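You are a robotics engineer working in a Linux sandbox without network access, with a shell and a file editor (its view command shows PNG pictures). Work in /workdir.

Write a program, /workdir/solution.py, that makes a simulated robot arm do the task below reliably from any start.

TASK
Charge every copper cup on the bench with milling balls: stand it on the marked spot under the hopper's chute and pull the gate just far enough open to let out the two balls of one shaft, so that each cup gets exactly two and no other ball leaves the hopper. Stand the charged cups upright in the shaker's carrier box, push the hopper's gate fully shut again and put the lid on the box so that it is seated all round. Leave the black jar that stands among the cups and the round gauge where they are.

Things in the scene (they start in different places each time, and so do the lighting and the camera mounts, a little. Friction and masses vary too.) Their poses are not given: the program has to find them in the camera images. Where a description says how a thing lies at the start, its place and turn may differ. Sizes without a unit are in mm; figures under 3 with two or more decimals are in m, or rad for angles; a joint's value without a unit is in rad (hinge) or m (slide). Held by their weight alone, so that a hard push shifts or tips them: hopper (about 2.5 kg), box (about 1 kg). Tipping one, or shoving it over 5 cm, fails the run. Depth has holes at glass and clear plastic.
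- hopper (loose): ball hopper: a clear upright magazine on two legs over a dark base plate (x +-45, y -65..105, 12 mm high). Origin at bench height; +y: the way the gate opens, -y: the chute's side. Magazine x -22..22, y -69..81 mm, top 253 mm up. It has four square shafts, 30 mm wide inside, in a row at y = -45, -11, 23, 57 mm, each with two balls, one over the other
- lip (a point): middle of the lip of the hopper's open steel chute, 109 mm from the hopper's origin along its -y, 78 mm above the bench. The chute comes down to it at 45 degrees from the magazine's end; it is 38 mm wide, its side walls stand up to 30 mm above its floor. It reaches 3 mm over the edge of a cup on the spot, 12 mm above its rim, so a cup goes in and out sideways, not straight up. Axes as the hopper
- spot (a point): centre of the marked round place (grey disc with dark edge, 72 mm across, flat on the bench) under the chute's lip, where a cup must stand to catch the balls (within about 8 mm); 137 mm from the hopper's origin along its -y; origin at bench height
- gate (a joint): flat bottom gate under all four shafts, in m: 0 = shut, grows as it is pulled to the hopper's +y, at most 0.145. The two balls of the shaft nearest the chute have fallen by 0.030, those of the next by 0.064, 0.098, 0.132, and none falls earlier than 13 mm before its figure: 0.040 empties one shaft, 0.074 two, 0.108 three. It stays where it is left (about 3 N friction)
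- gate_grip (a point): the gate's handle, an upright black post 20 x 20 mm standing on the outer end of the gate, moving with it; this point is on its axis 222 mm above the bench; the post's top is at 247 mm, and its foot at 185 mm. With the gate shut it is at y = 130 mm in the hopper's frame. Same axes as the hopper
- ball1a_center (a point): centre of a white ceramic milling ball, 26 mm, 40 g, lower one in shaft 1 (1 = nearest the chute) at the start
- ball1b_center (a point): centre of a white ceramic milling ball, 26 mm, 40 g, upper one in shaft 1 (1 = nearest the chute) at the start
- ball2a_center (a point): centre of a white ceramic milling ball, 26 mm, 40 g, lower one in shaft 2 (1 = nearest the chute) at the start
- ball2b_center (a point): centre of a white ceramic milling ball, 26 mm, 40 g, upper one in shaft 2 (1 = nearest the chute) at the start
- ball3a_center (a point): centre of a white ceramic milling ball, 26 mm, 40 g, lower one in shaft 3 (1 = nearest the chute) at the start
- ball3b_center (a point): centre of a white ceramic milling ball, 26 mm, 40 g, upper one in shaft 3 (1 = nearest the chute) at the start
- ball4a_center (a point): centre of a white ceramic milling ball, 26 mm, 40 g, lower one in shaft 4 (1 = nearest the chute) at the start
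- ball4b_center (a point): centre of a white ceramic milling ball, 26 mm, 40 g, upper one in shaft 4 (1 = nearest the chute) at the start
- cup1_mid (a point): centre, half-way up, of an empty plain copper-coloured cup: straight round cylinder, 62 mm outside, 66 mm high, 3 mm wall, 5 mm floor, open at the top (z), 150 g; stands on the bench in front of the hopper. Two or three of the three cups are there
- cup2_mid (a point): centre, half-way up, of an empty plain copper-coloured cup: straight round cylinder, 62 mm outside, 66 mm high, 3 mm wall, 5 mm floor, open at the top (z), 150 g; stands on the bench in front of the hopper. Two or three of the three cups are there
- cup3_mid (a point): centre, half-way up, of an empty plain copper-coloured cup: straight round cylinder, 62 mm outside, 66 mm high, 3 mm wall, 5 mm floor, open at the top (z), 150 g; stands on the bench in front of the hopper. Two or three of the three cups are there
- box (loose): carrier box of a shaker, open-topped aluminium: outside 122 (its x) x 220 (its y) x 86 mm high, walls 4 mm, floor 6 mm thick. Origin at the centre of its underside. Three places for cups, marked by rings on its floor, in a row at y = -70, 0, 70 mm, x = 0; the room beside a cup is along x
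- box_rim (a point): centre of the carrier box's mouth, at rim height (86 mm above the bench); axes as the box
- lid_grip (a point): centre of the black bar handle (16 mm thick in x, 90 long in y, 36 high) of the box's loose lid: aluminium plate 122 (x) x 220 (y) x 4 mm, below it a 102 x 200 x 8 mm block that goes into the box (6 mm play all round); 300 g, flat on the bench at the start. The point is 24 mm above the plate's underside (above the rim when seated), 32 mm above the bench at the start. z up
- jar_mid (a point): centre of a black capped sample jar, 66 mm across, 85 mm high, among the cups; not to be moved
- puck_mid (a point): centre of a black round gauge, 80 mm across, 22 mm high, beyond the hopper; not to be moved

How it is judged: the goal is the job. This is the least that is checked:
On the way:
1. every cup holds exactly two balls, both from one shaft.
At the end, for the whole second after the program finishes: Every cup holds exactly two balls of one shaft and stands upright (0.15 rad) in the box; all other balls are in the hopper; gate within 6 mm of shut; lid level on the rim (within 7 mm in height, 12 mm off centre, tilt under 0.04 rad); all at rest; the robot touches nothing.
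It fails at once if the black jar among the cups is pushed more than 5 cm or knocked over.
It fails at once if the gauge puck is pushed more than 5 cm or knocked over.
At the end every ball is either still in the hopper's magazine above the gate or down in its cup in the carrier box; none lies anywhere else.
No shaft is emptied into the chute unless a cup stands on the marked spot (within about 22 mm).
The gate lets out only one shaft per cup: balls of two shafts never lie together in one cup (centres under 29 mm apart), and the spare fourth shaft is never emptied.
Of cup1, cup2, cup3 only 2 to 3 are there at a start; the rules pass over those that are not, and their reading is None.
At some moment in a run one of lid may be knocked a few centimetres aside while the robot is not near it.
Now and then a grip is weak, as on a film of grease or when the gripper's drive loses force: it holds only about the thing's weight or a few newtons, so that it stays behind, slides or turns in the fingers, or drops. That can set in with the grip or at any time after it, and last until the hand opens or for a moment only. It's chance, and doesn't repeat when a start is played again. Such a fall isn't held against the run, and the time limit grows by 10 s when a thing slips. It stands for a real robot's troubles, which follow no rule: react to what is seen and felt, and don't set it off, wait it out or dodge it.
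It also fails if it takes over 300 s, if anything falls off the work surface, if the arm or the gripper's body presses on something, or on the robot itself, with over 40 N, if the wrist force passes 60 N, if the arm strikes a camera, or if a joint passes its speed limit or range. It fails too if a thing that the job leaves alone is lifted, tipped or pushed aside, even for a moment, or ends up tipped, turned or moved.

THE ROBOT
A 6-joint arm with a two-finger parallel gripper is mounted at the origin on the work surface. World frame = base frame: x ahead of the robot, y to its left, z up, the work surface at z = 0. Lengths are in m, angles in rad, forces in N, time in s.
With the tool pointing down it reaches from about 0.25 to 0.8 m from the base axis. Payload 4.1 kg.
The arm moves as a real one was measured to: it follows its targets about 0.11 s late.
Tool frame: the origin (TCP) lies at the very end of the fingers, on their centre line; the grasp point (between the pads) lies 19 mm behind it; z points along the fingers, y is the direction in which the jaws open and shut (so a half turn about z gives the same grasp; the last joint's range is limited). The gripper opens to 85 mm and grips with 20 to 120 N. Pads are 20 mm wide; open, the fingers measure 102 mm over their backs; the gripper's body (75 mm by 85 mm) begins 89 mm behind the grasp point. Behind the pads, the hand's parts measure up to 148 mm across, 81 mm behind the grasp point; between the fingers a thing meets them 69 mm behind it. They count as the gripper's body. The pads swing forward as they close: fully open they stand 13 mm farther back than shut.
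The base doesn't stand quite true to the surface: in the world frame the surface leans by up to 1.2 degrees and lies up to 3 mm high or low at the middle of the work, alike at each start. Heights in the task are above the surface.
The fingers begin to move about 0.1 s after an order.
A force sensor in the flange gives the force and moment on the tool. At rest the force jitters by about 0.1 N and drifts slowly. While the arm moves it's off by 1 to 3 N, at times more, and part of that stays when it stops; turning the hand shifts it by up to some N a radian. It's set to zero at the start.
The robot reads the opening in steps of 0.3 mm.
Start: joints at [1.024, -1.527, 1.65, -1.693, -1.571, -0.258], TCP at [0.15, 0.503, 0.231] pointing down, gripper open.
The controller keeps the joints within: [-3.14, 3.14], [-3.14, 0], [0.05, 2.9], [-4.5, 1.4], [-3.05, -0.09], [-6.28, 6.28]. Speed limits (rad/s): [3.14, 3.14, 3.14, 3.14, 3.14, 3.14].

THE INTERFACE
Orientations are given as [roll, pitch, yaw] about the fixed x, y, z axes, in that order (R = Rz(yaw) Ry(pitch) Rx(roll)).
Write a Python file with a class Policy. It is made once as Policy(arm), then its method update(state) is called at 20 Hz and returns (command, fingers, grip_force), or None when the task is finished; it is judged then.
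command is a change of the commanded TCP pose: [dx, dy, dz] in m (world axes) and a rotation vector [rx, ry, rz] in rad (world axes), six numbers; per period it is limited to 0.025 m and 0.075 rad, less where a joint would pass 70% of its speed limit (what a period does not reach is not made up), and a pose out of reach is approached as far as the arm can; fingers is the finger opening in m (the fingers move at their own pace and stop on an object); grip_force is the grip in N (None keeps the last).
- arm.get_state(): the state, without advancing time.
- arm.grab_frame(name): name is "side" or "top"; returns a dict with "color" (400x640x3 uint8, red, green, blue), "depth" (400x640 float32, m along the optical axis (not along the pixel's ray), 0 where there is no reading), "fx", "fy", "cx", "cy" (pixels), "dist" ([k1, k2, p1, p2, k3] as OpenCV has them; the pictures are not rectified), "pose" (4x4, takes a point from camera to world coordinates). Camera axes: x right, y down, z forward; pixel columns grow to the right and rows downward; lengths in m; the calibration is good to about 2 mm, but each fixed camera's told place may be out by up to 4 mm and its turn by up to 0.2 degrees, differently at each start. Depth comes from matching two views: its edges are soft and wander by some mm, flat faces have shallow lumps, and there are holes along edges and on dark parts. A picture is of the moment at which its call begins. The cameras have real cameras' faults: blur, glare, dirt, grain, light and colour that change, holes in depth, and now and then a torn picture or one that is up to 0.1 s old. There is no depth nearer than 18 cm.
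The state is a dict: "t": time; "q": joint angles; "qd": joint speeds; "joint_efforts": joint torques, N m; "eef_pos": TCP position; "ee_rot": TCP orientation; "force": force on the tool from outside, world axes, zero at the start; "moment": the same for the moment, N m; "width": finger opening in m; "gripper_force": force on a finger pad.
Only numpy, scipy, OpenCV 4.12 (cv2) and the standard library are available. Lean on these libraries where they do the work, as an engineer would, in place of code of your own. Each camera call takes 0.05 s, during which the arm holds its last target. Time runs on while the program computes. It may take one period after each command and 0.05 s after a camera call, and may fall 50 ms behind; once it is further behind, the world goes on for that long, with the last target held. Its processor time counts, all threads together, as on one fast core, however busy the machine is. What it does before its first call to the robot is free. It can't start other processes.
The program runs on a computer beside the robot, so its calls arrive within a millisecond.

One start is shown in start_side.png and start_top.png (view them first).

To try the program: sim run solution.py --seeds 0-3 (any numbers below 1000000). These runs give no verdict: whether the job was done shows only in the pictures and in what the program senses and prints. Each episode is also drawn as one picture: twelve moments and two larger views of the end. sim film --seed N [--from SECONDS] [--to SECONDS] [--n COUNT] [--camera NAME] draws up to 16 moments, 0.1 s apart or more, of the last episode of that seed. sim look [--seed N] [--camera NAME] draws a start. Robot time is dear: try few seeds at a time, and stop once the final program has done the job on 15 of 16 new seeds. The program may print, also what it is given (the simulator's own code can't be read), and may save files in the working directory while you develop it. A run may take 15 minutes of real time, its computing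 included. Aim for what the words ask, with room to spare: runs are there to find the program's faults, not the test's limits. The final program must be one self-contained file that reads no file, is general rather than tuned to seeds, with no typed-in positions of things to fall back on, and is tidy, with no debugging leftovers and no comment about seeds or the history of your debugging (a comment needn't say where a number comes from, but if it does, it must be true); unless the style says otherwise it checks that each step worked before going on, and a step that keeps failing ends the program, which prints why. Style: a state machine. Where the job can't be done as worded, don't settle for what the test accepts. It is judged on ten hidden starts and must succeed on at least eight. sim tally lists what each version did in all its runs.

View /workdir/start_side.png

View /workdir/start_top.png

```bash
cd /workdir; ls -la; sim --help; sim run --help; sim look --help; sim film --help; nproc; python3 -V
```

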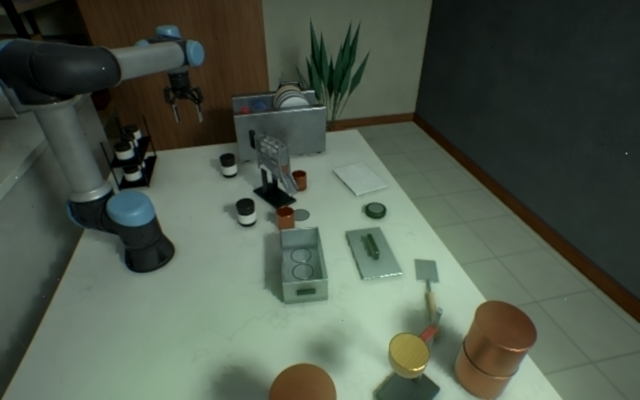

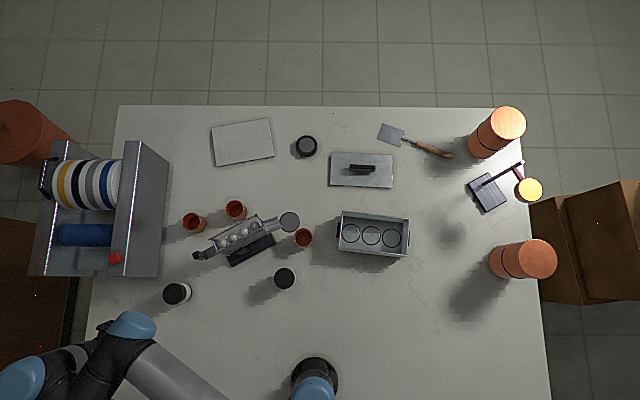

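```text
total 716
drwxr-xr-x  3 agent agent   4096 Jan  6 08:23 .
drwxr-xr-x 23 root  root    4096 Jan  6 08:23 ..
drwxr-xr-x  2 agent agent   4096 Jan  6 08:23 pics
-rw-r--r--  1 agent agent 276303 Jan  1  1970 start_side.png
-rw-r--r--  1 agent agent 439724 Jan  1  1970 start_top.png
usage: sim [-h] {run,look,film,tally} ...

positional arguments:
  {run,look,film,tally}

options:
  -h, --help            show this help message and exit
usage: sim run [-h] [--seeds SEEDS] [--film] program

positional arguments:
  program

options:
  -h, --help     show this help message and exit
  --seeds SEEDS
  --film
usage: sim look [-h] [--seed SEED] [--camera CAMERA]

options:
  -h, --help       show this help message and exit
  --seed SEED
  --camera CAMERA
usage: sim film [-h] [--seed SEED] [--from START] [--to STOP] [--n N]
                [--camera CAMERA]

options:
  -h, --help       show this help message and exit
  --seed SEED
  --from START
  --to STOP
  --n N
  --camera CAMERA
4
Python 3.13.15
```

```bash
cd /workdir; for s in 0 1 2 3; do sim look --seed $s --camera top; done; ls pics; sim tally; python3 -c "import cv2,scipy,numpy;print(cv2.__version__,scipy.__version__,numpy.__version__)"; python3 -c "import matplotlib"
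```

```text
picture: /workdir/pics/look_1.png
picture: /workdir/pics/look_2.png
picture: /workdir/pics/look_3.png
picture: /workdir/pics/look_4.png
look_1.png
look_2.png
look_3.png
look_4.png
no runs yet
4.12.0 1.16.1 2.3.5
Traceback (most recent call last):
  File "<string>", line 1, in <module>
    import matplotlib
ModuleNotFoundError: No module named 'matplotlib'
```

```bash
cd /workdir; mkdir -p data; cat > cap.py <<'E'
import numpy as np, pickle, time, os
class Policy:
    def __init__(s, arm):
        s.arm=arm
    def update(s, st):
        d={'state':st}
        d['top']=[s.arm.grab_frame('top') for i in range(8)]
        d['side']=[s.arm.grab_frame('side') for i in range(8)]
        n=len(os.listdir('/workdir/data'))
        pickle.dump(d,open('/workdir/data/c%02d.pkl'%n,'wb'))
        print(n,st)
        for c in ('top','side'):
            print({k:v for k,v in d[c][0].items() if k not in('color','depth')})
        return None
E
time sim run cap.py --seeds 0-1; ls data pics
```

View /workdir/pics/look_1.png

View /workdir/pics/look_2.png

```text
seed 0: ran (2.1 s)
  peaks (forces smoothed over 0.04 s; joint_speed as a share of its limit): {'wrist_N': 0.02, 'joint_speed': 0.0}
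  printed:
    0 {'t': 0.0, 'q': array([ 1.0239  , -1.527096,  1.649604, -1.6932  , -1.5708  , -0.258108]), 'qd': array([ 0.00040984, -0.00037586, -0.00027188, -0.00117806, -0.00080043,
            0.0001206 ]), 'joint_efforts': array([-1.51849175e-01, -2.48452294e+01, -2.29500124e+01, -2.55135127e+00,
           -1.41549850e-02,  1.36121109e-02]), 'eef_pos': array([0.14951576, 0.50324452, 0.23115472]), 'ee_rot': array([-3.14156958e+00,  1.01808525e-04,  1.28200800e+00]), 'force': array([0., 0., 0.]), 'moment': array([-7.61587444e-05, -1.07157786e-03,  6.48208594e-04]), 'gripper_force': 0.0, 'width': 0.08532400000000001}
    {'fx': 366.73, 'fy': 366.79, 'cx': 320.78, 'cy': 191.74, 'dist': array([-3.283e-02,  3.659e-02, -2.300e-04,  3.000e-05, -1.260e-02]), 'pose': array([[-0.02395136, -0.97850222,  0.20484075,  0.33468654],
           [-0.99967714,  0.02518095,  0.00339773, -0.02908934],
           [-0.00848277, -0.20469324, -0.97878942,  1.26381814],
           [ 0.        ,  0.        ,  0.        ,  1.        ]])}
    {'fx': 355.35555555555555, 'fy': 355.35555555555555, 'cx': 319.5, 'cy': 199.5, 'dist': array([-0.05,  0.06,  0.  ,  0.  ,  0.  ]), 'pose': array([[ 0.97543043, -0.12576487,  0.18088306,  0.36617726],
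           [-0.22030479, -0.56104632,  0.79793034, -0.93304957],
           [ 0.00113217, -0.81817494, -0.57496825,  0.80145836],
           [ 0.        ,  0.        ,  0.        ,  1.        ]])}
seed 1: ran (2.1 s)
  peaks (forces smoothed over 0.04 s; joint_speed as a share of its limit): {'wrist_N': 0.02, 'joint_speed': 0.0}
  printed:
    1 {'t': 0.0, 'q': array([ 1.0239  , -1.527096,  1.649604, -1.6932  , -1.5708  , -0.258096]), 'qd': array([-1.42637431e-04,  1.35974860e-05, -1.54049086e-04, -8.78802754e-04,
            7.36935159e-04,  8.17702387e-04]), 'joint_efforts': array([-1.44479378e-01, -2.48897945e+01, -2.29331920e+01, -2.54630422e+00,
            2.33998588e-02,  3.16660972e-02]), 'eef_pos': array([0.14951576, 0.50324452, 0.23115472]), 'ee_rot': array([-3.14156958e+00,  1.01808801e-04,  1.28199600e+00]), 'force': array([0., 0., 0.]), 'moment': array([0.0124202 , 0.00827965, 0.00468007]), 'gripper_force': 0.0, 'width': 0.08532400000000001}
    {'fx': 366.73, 'fy': 366.79, 'cx': 320.78, 'cy': 191.74, 'dist': array([-3.283e-02,  3.659e-02, -2.300e-04,  3.000e-05, -1.260e-02]), 'pose': array([[-0.03999581, -0.97635821,  0.2124264 ,  0.31979626],
           [-0.99909279,  0.0421893 ,  0.00580124, -0.01942005],
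           [-0.01462621, -0.21200166, -0.97715985,  1.28662272],
           [ 0.        ,  0.        ,  0.        ,  1.        ]])}
    {'fx': 355.35555555555555, 'fy': 355.35555555555555, 'cx': 319.5, 'cy': 199.5, 'dist': array([-0.05,  0.06,  0.  ,  0.  ,  0.  ]), 'pose': array([[ 0.97051374, -0.16337351,  0.17723482,  0.36577717],
           [-0.23922033, -0.56248394,  0.79144517, -0.91860559],
           [-0.02960944, -0.81050658, -0.58498066,  0.81573369],
           [ 0.        ,  0.        ,  0.        ,  1.        ]])}
2 run
data:
c00.pkl
c01.pkl

pics:
look_1.png
look_2.png
look_3.png
look_4.png

real	0m7.066s
user	0m0.028s
sys	0m0.000s
```

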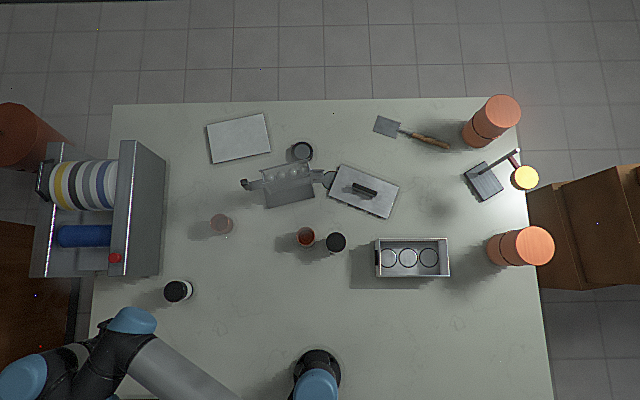

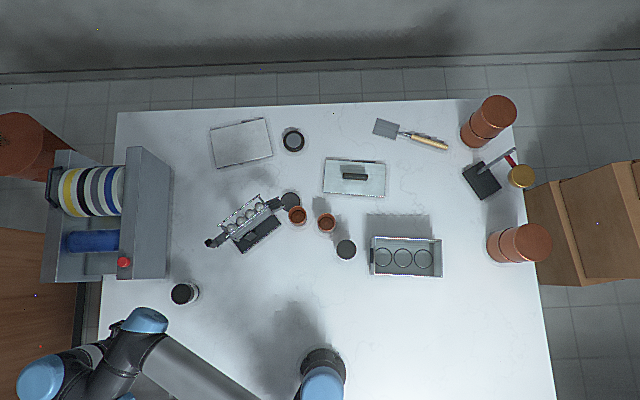

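```bash
cd /workdir; sed -i '/print(n,st)/,/print({k/d' cap.py; sed -i 's/        return None/        print(n)\n        return None/' cap.py; cat cap.py; for s in $(seq 2 23); do sim run cap.py --seeds $s | tail -2 | head -1 | tr '\n' ' '; done; ls data
cat > vis.py <<'E'
import numpy as np, cv2, pickle
def load(i): return pickle.load(open('/workdir/data/c%02d.pkl'%i,'rb'))
def K(f): return np.array([[f['fx'],0,f['cx']],[0,f['fy'],f['cy']],[0,0,1]])
def med(fr):
    c=np.median([f['color'] for f in fr],0).astype(np.uint8)
    D=np.array([f['depth'] for f in fr]); D[D==0]=np.nan
    import warnings; warnings.simplefilter('ignore')
    return c,np.nanmedian(D,0)
def cloud(f,d):
    u,v=np.meshgrid(np.arange(640.),np.arange(400.))
    n=cv2.undistortPoints(np.stack([u,v],-1).reshape(-1,1,2),K(f),f['dist']).reshape(400,640,2)
    r=np.dstack([n,np.ones((400,640))])
    return (r*d[...,None])@f['pose'][:3,:3].T+f['pose'][:3,3]
E
cat > v1.py <<'E'
from vis import *
import sys
for k in range(4):
  ims=[]
  for i in range(6*k,6*k+6):
    d=load(i); c,D=med(d['top']); 
    ims.append(cv2.resize(c[110:320,160:470,::-1],None,fx=2.5,fy=2.5,interpolation=cv2.INTER_CUBIC)); cv2.putText(ims[-1],str(i),(5,25),0,1,(0,0,255),2)
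  cv2.imwrite('pics/m%d.png'%k,np.vstack([np.hstack(ims[j:j+2]) for j in (0,2,4)]))
E
python3 v1.py
```

```text
import numpy as np, pickle, time, os
class Policy:
    def __init__(s, arm):
        s.arm=arm
    def update(s, st):
        d={'state':st}
        d['top']=[s.arm.grab_frame('top') for i in range(8)]
        d['side']=[s.arm.grab_frame('side') for i in range(8)]
        n=len(os.listdir('/workdir/data'))
        pickle.dump(d,open('/workdir/data/c%02d.pkl'%n,'wb'))
        print(n)
        return None
    2     3     4     5     6     7     8     9     10     11     12     13     14     15     16     17     18     19     20     21     22     23 c00.pkl
c01.pkl
c02.pkl
c03.pkl
c04.pkl
c05.pkl
c06.pkl
c07.pkl
c08.pkl
c09.pkl
c10.pkl
c11.pkl
c12.pkl
c13.pkl
c14.pkl
c15.pkl
c16.pkl
c17.pkl
c18.pkl
c19.pkl
c20.pkl
c21.pkl
c22.pkl
c23.pkl
```

View /workdir/pics/m0.png

View /workdir/pics/m1.png

View /workdir/pics/m2.png

View /workdir/pics/m3.png

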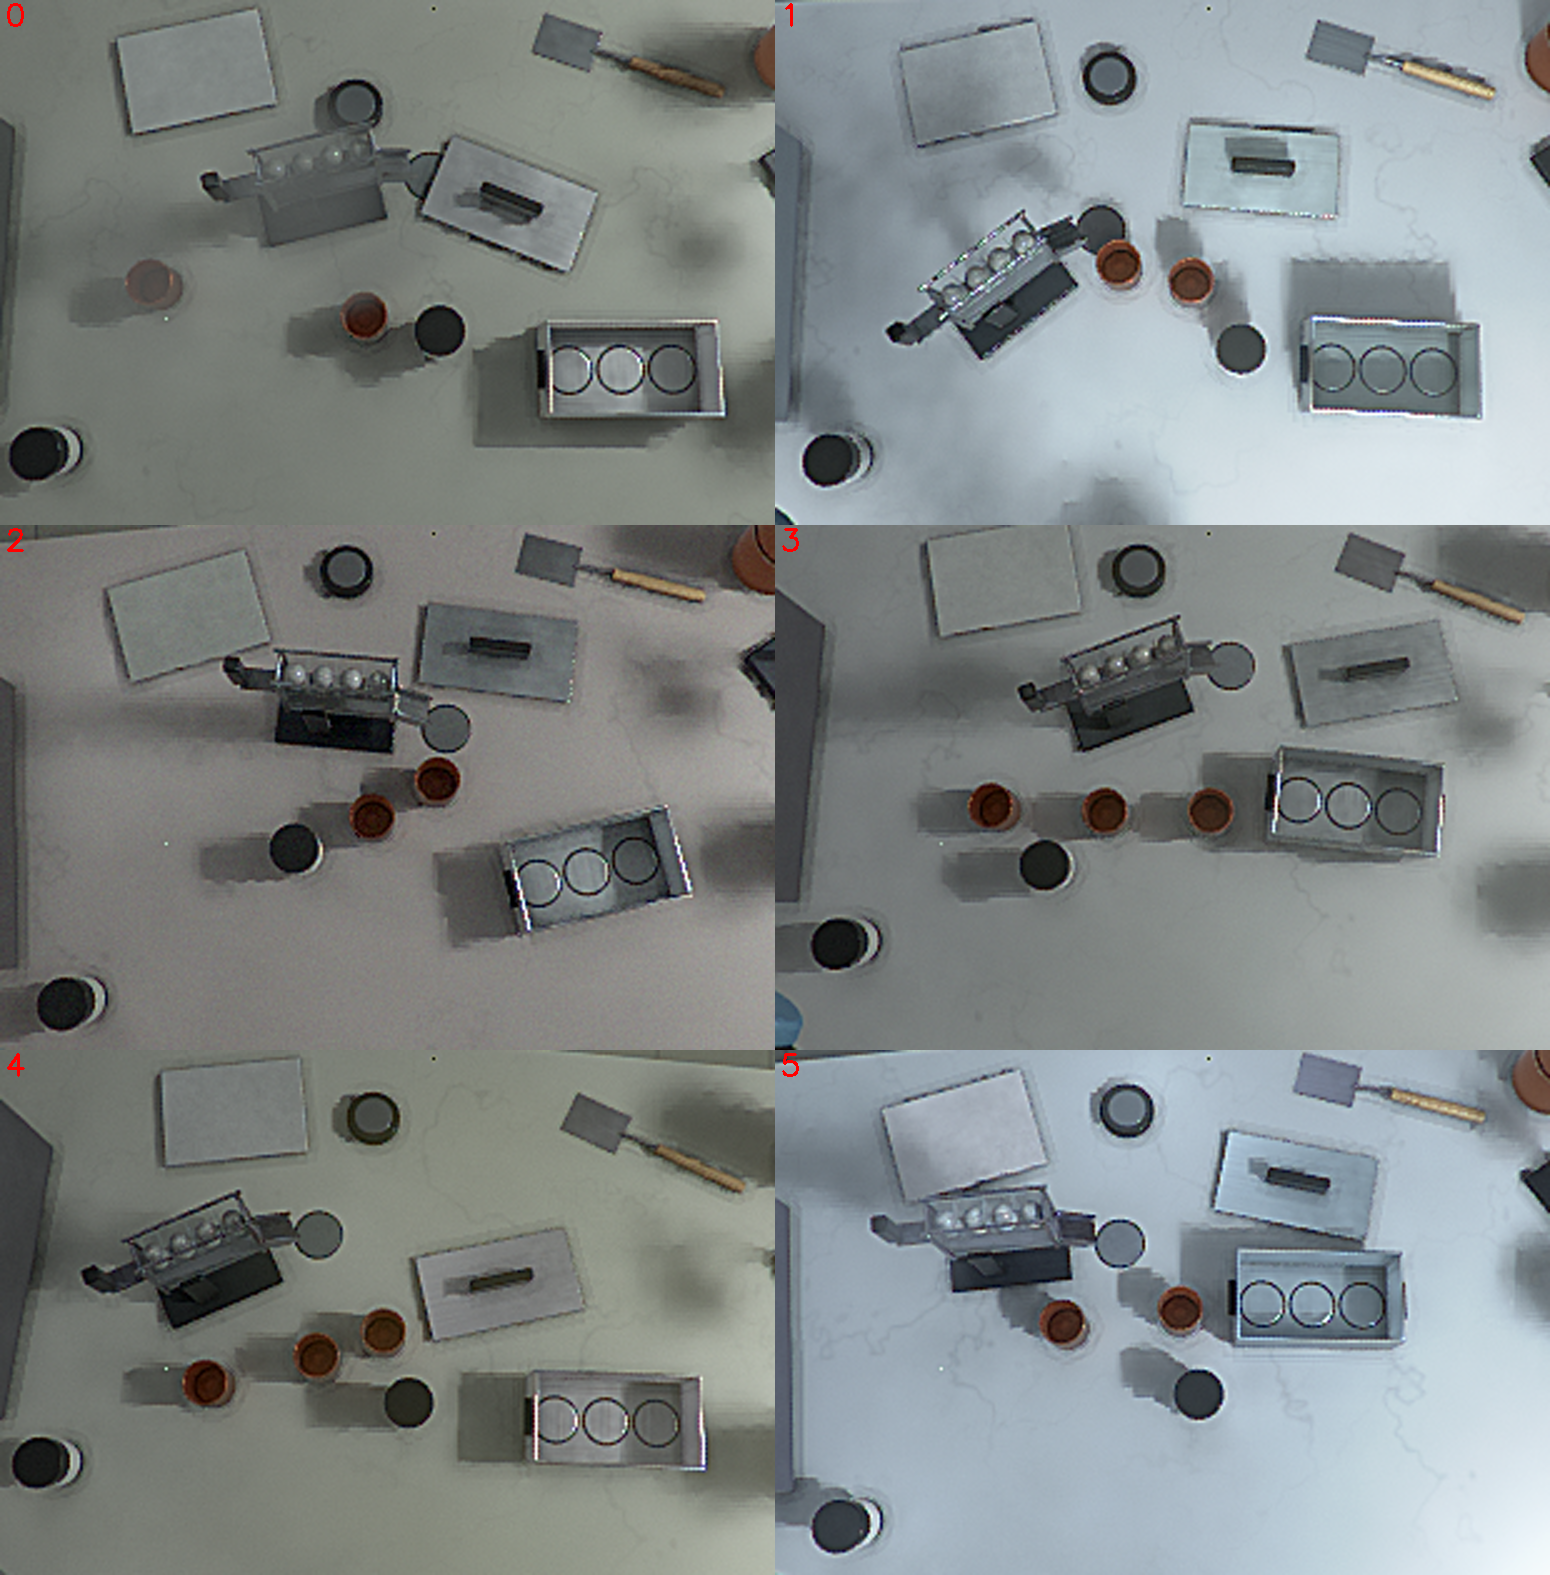

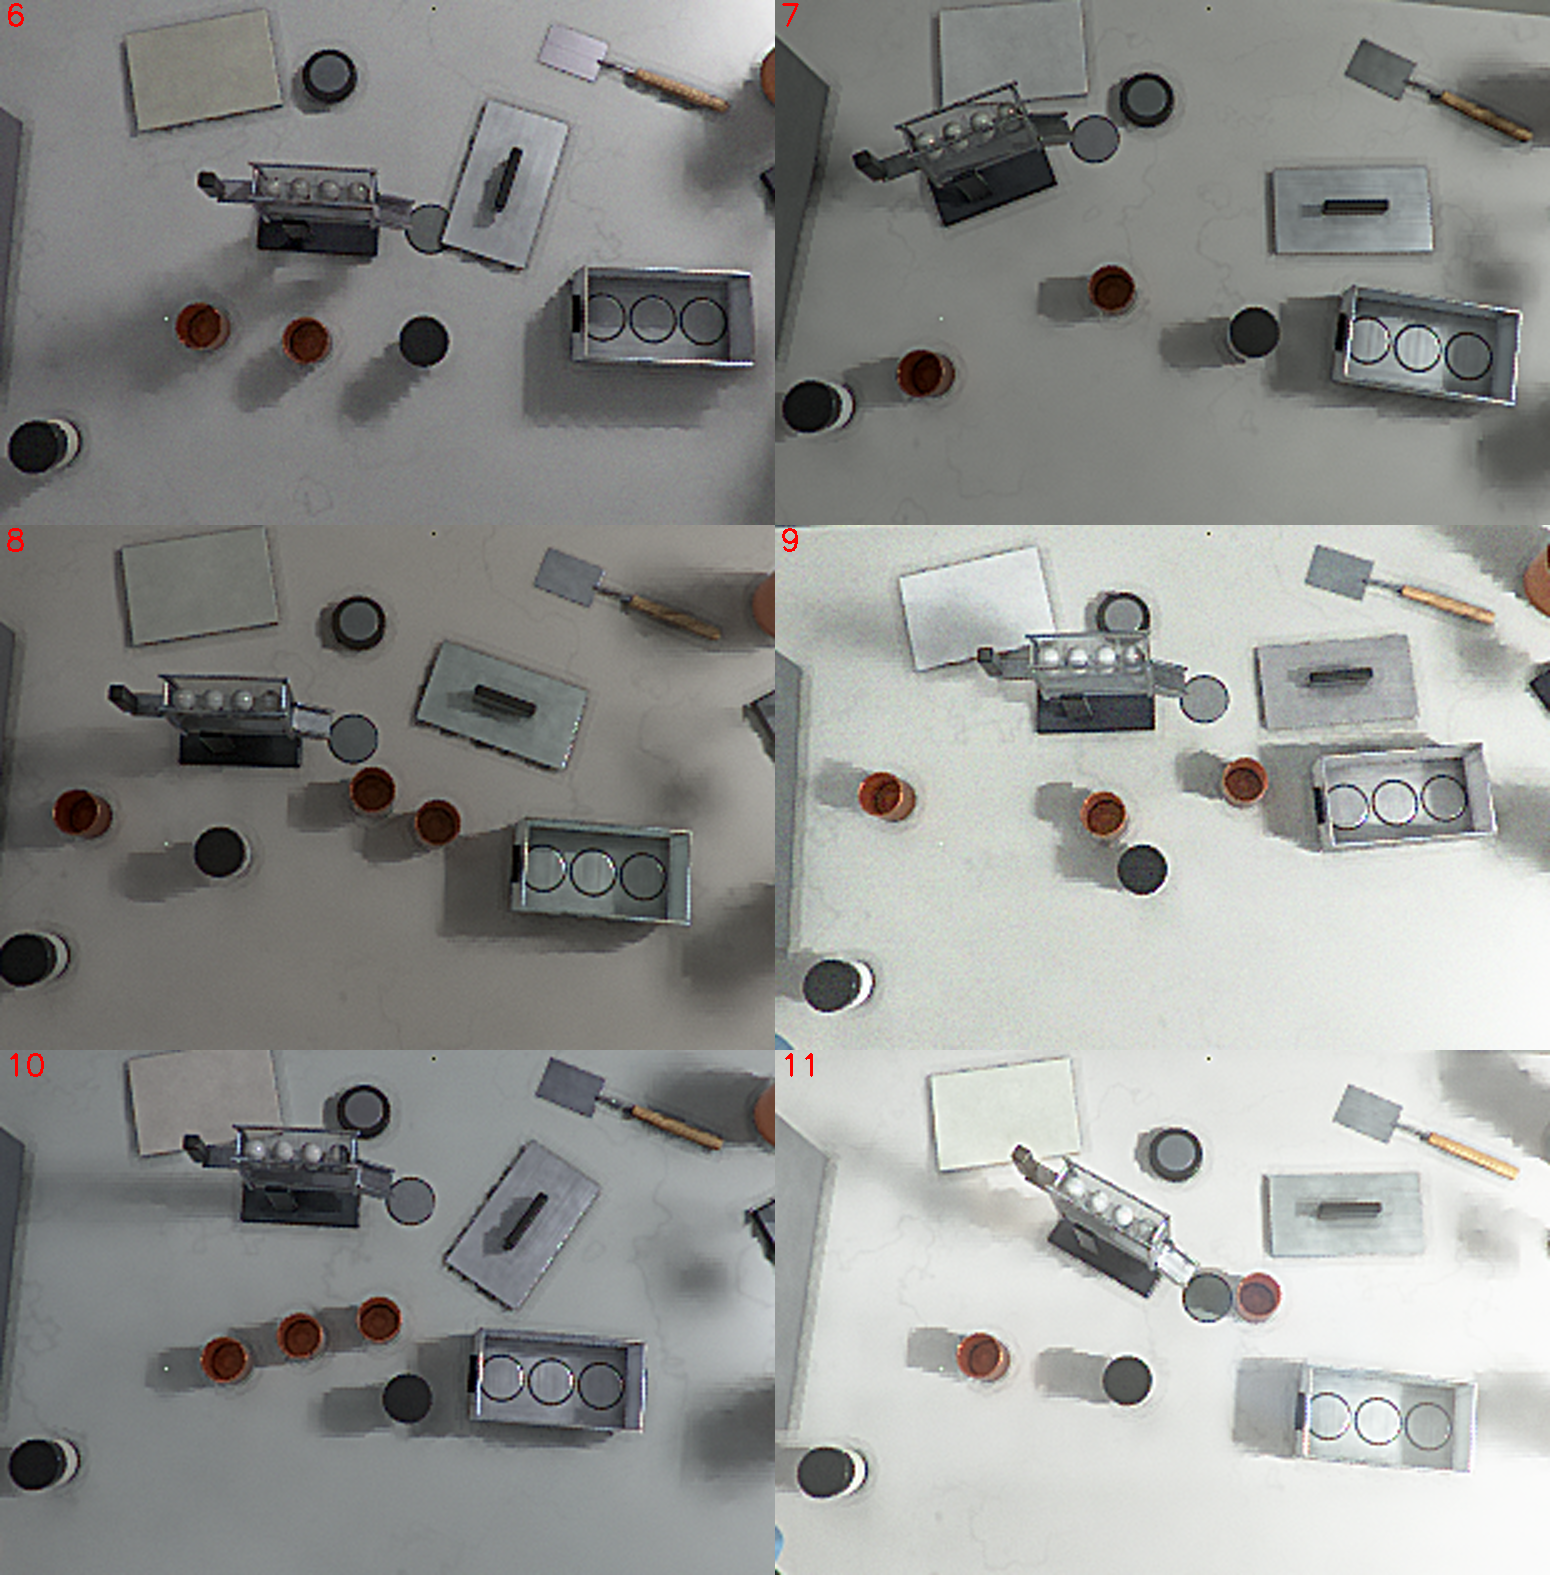

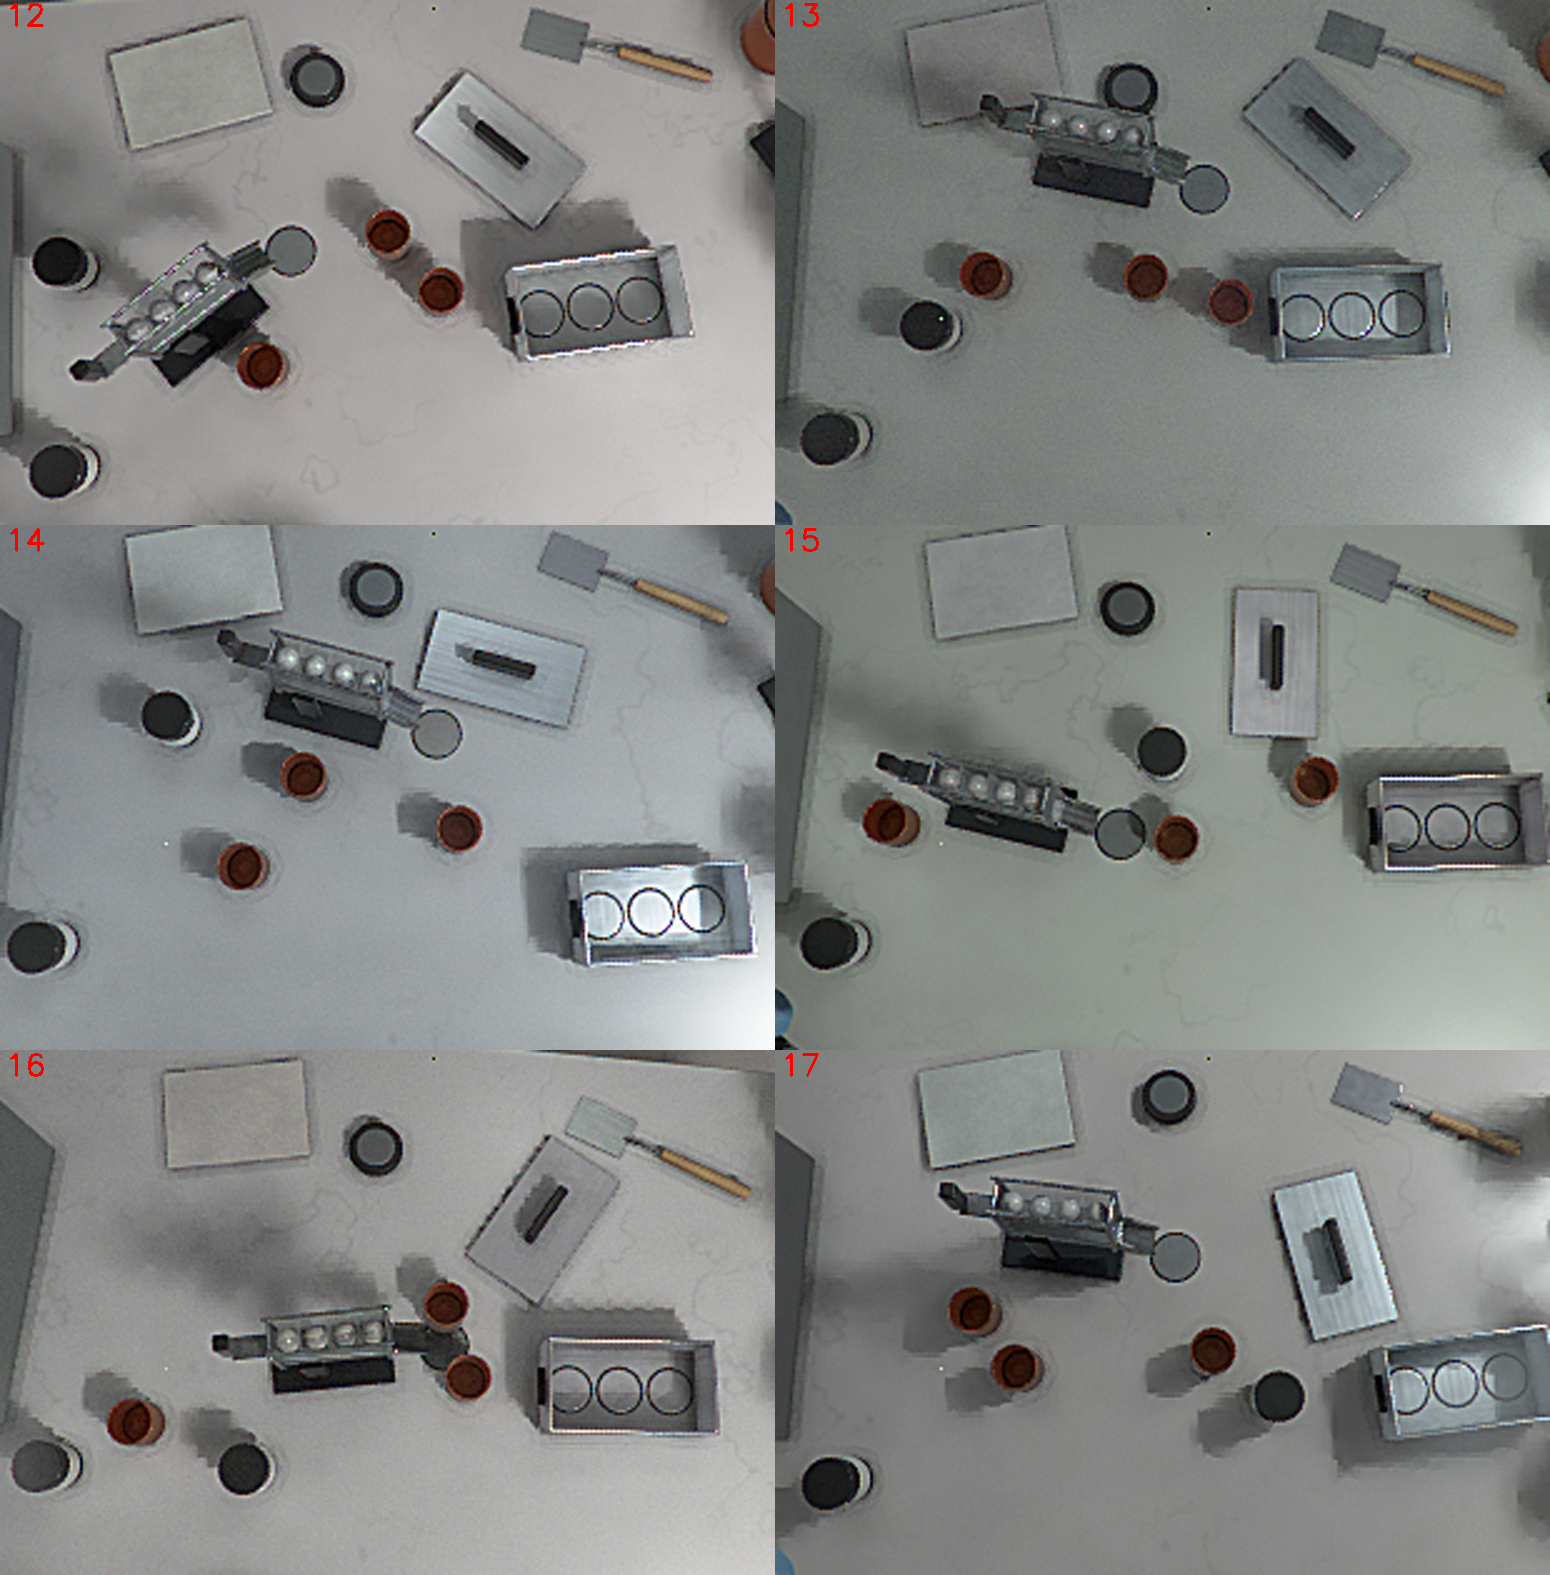

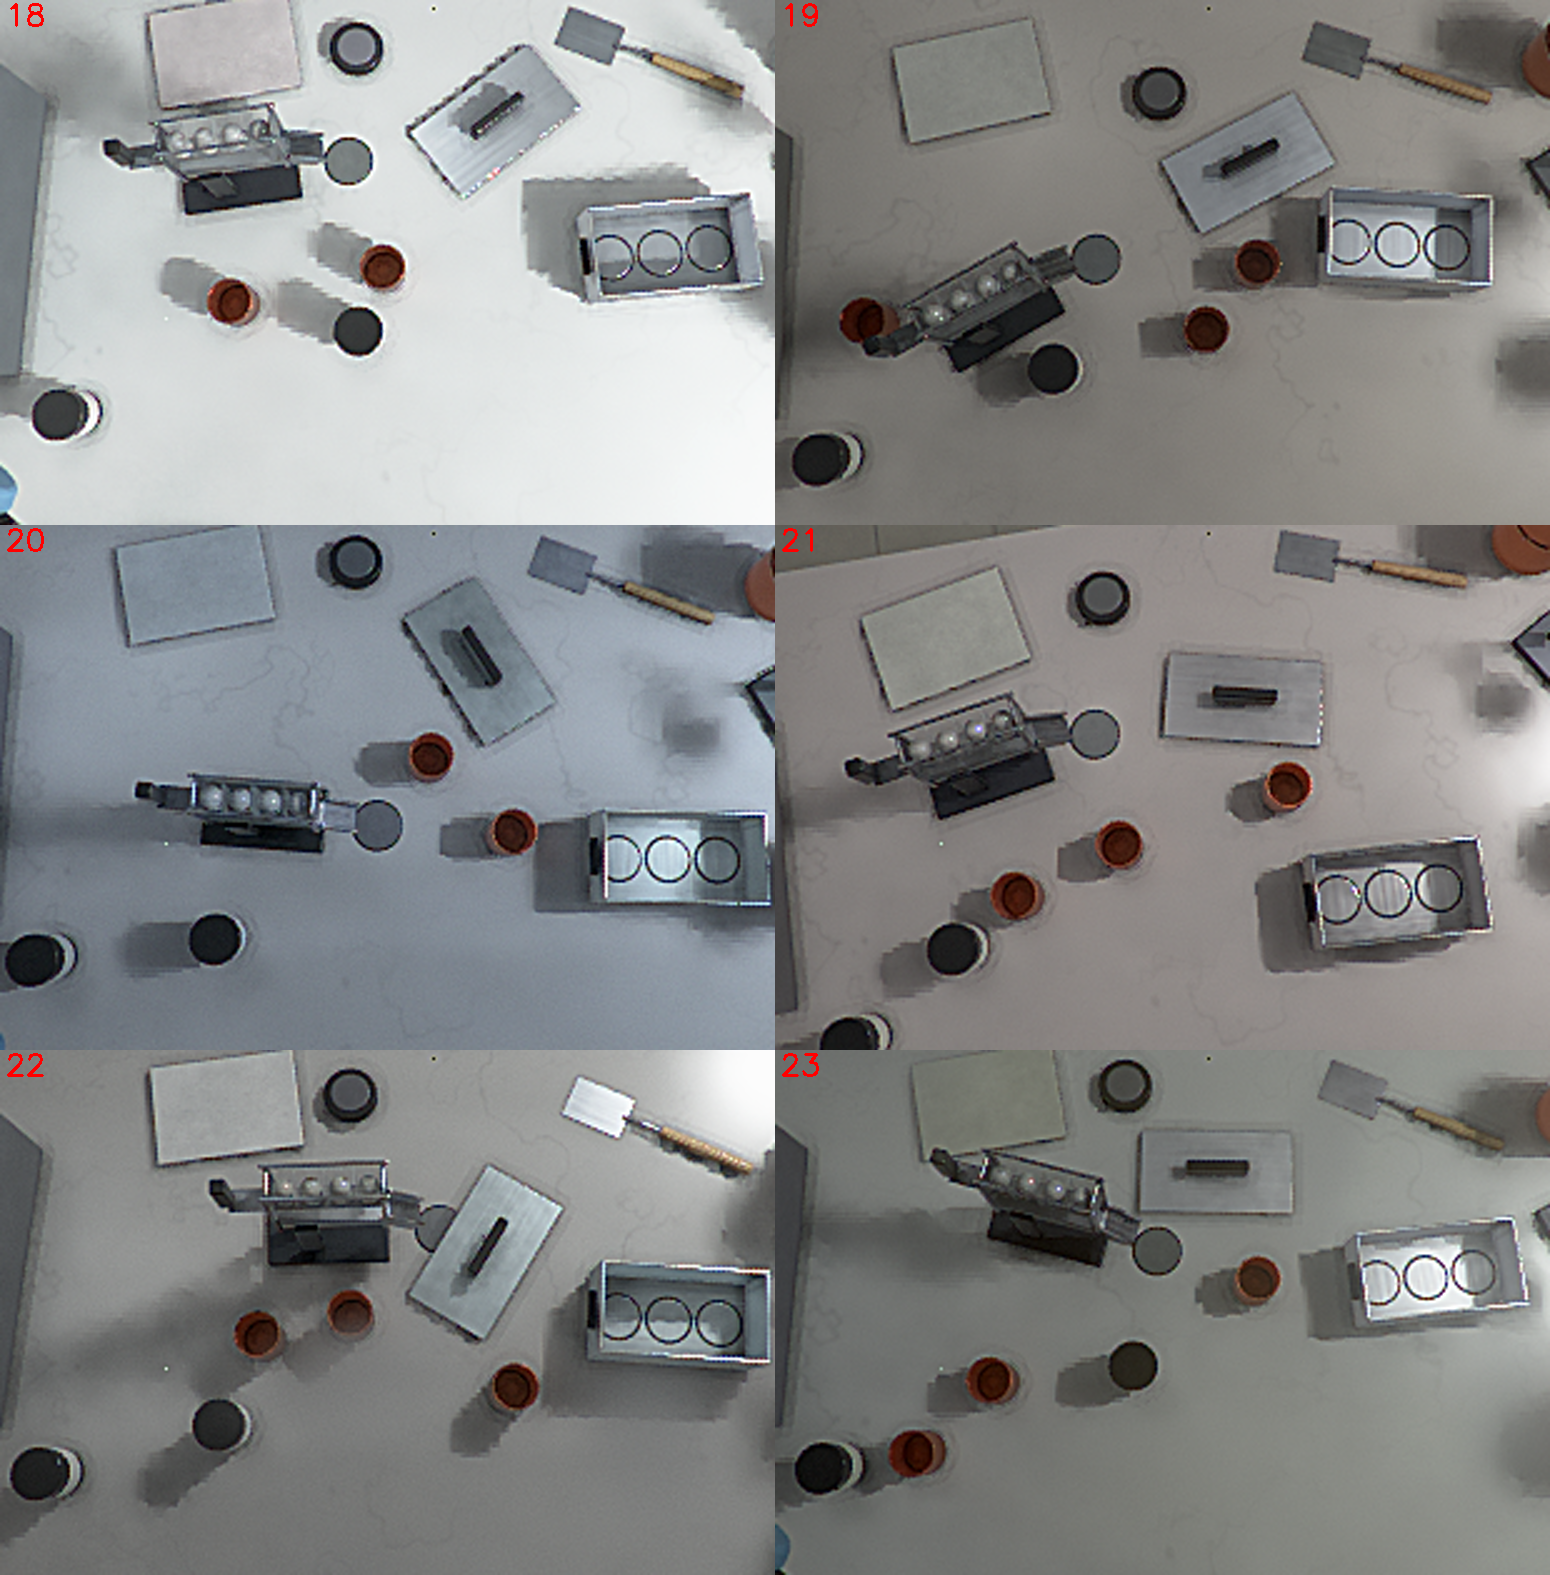

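```bash
cd /workdir; cat > v2.py <<'E'
from vis import *
ims=[]
for i in [0,3,12,16,19,22]:
    d=load(i); c,D=med(d['side']); 
    ims.append(cv2.resize(c[110:320,170:430,::-1],None,fx=3,fy=3,interpolation=cv2.INTER_CUBIC)); cv2.putText(ims[-1],str(i),(5,25),0,1,(0,0,255),2)
cv2.imwrite('pics/a.png',np.vstack([np.hstack(ims[j:j+2]) for j in (0,2,4)]))
ims=[]
for i in [0,3,19]:
  for cam,sl in (('top',np.s_[110:320,160:470]),('side',np.s_[110:320,150:460])):
    d=load(i); c,D=med(d[cam]); P=cloud(d[cam][0],D)
    m=np.isfinite(D)&(abs(P[...,2])<.02)&(P[...,0]>.2)&(P[...,0]<.75)&(abs(P[...,1])<.4)
    p=P[m]
    for it in range(5):
        A=np.c_[p[:,:2],np.ones(len(p))]; w=np.linalg.lstsq(A,p[:,2],rcond=None)[0]; r=p[:,2]-A@w; s=r.std(); p=p[abs(r)<2.3*s]
    print(i,cam,w,s, w@[.5,0,1])
    h=P[...,2]-(P[...,0]*w[0]+P[...,1]*w[1]+w[2])
    im=cv2.applyColorMap((np.sqrt(np.clip(np.nan_to_num(h)+.005,0,.26)/.26)*255).astype(np.uint8),cv2.COLORMAP_TURBO); im[~np.isfinite(h)]=255
    ims.append(cv2.resize(im[sl],None,fx=2.5,fy=2.5,interpolation=cv2.INTER_NEAREST))
cv2.imwrite('pics/b.png',np.vstack([np.hstack(ims[j:j+2]) for j in (0,2,4)]))
E
python3 v2.py
```

View /workdir/pics/a.png

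View /workdir/pics/b.png

```text
0 top [-0.00588635  0.00686334 -0.00060629] 0.002160797698383833 -0.0035494644028076865
0 side [-0.01035663  0.00660913  0.00265529] 0.00259844620459809 -0.002523027734325999
3 top [-0.00128426  0.00183624 -0.00108144] 0.0026212870849572647 -0.001723565517361985
3 side [ 0.00406754  0.00189313 -0.00744414] 0.0034993624909514924 -0.005410372017084142
19 top [-0.00515887  0.00684693  0.0038605 ] 0.0020570438766100638 0.0012810686478039518
19 side [-0.00240461  0.00550949 -0.00160793] 0.002210497283639173 -0.0028102324809009377
```

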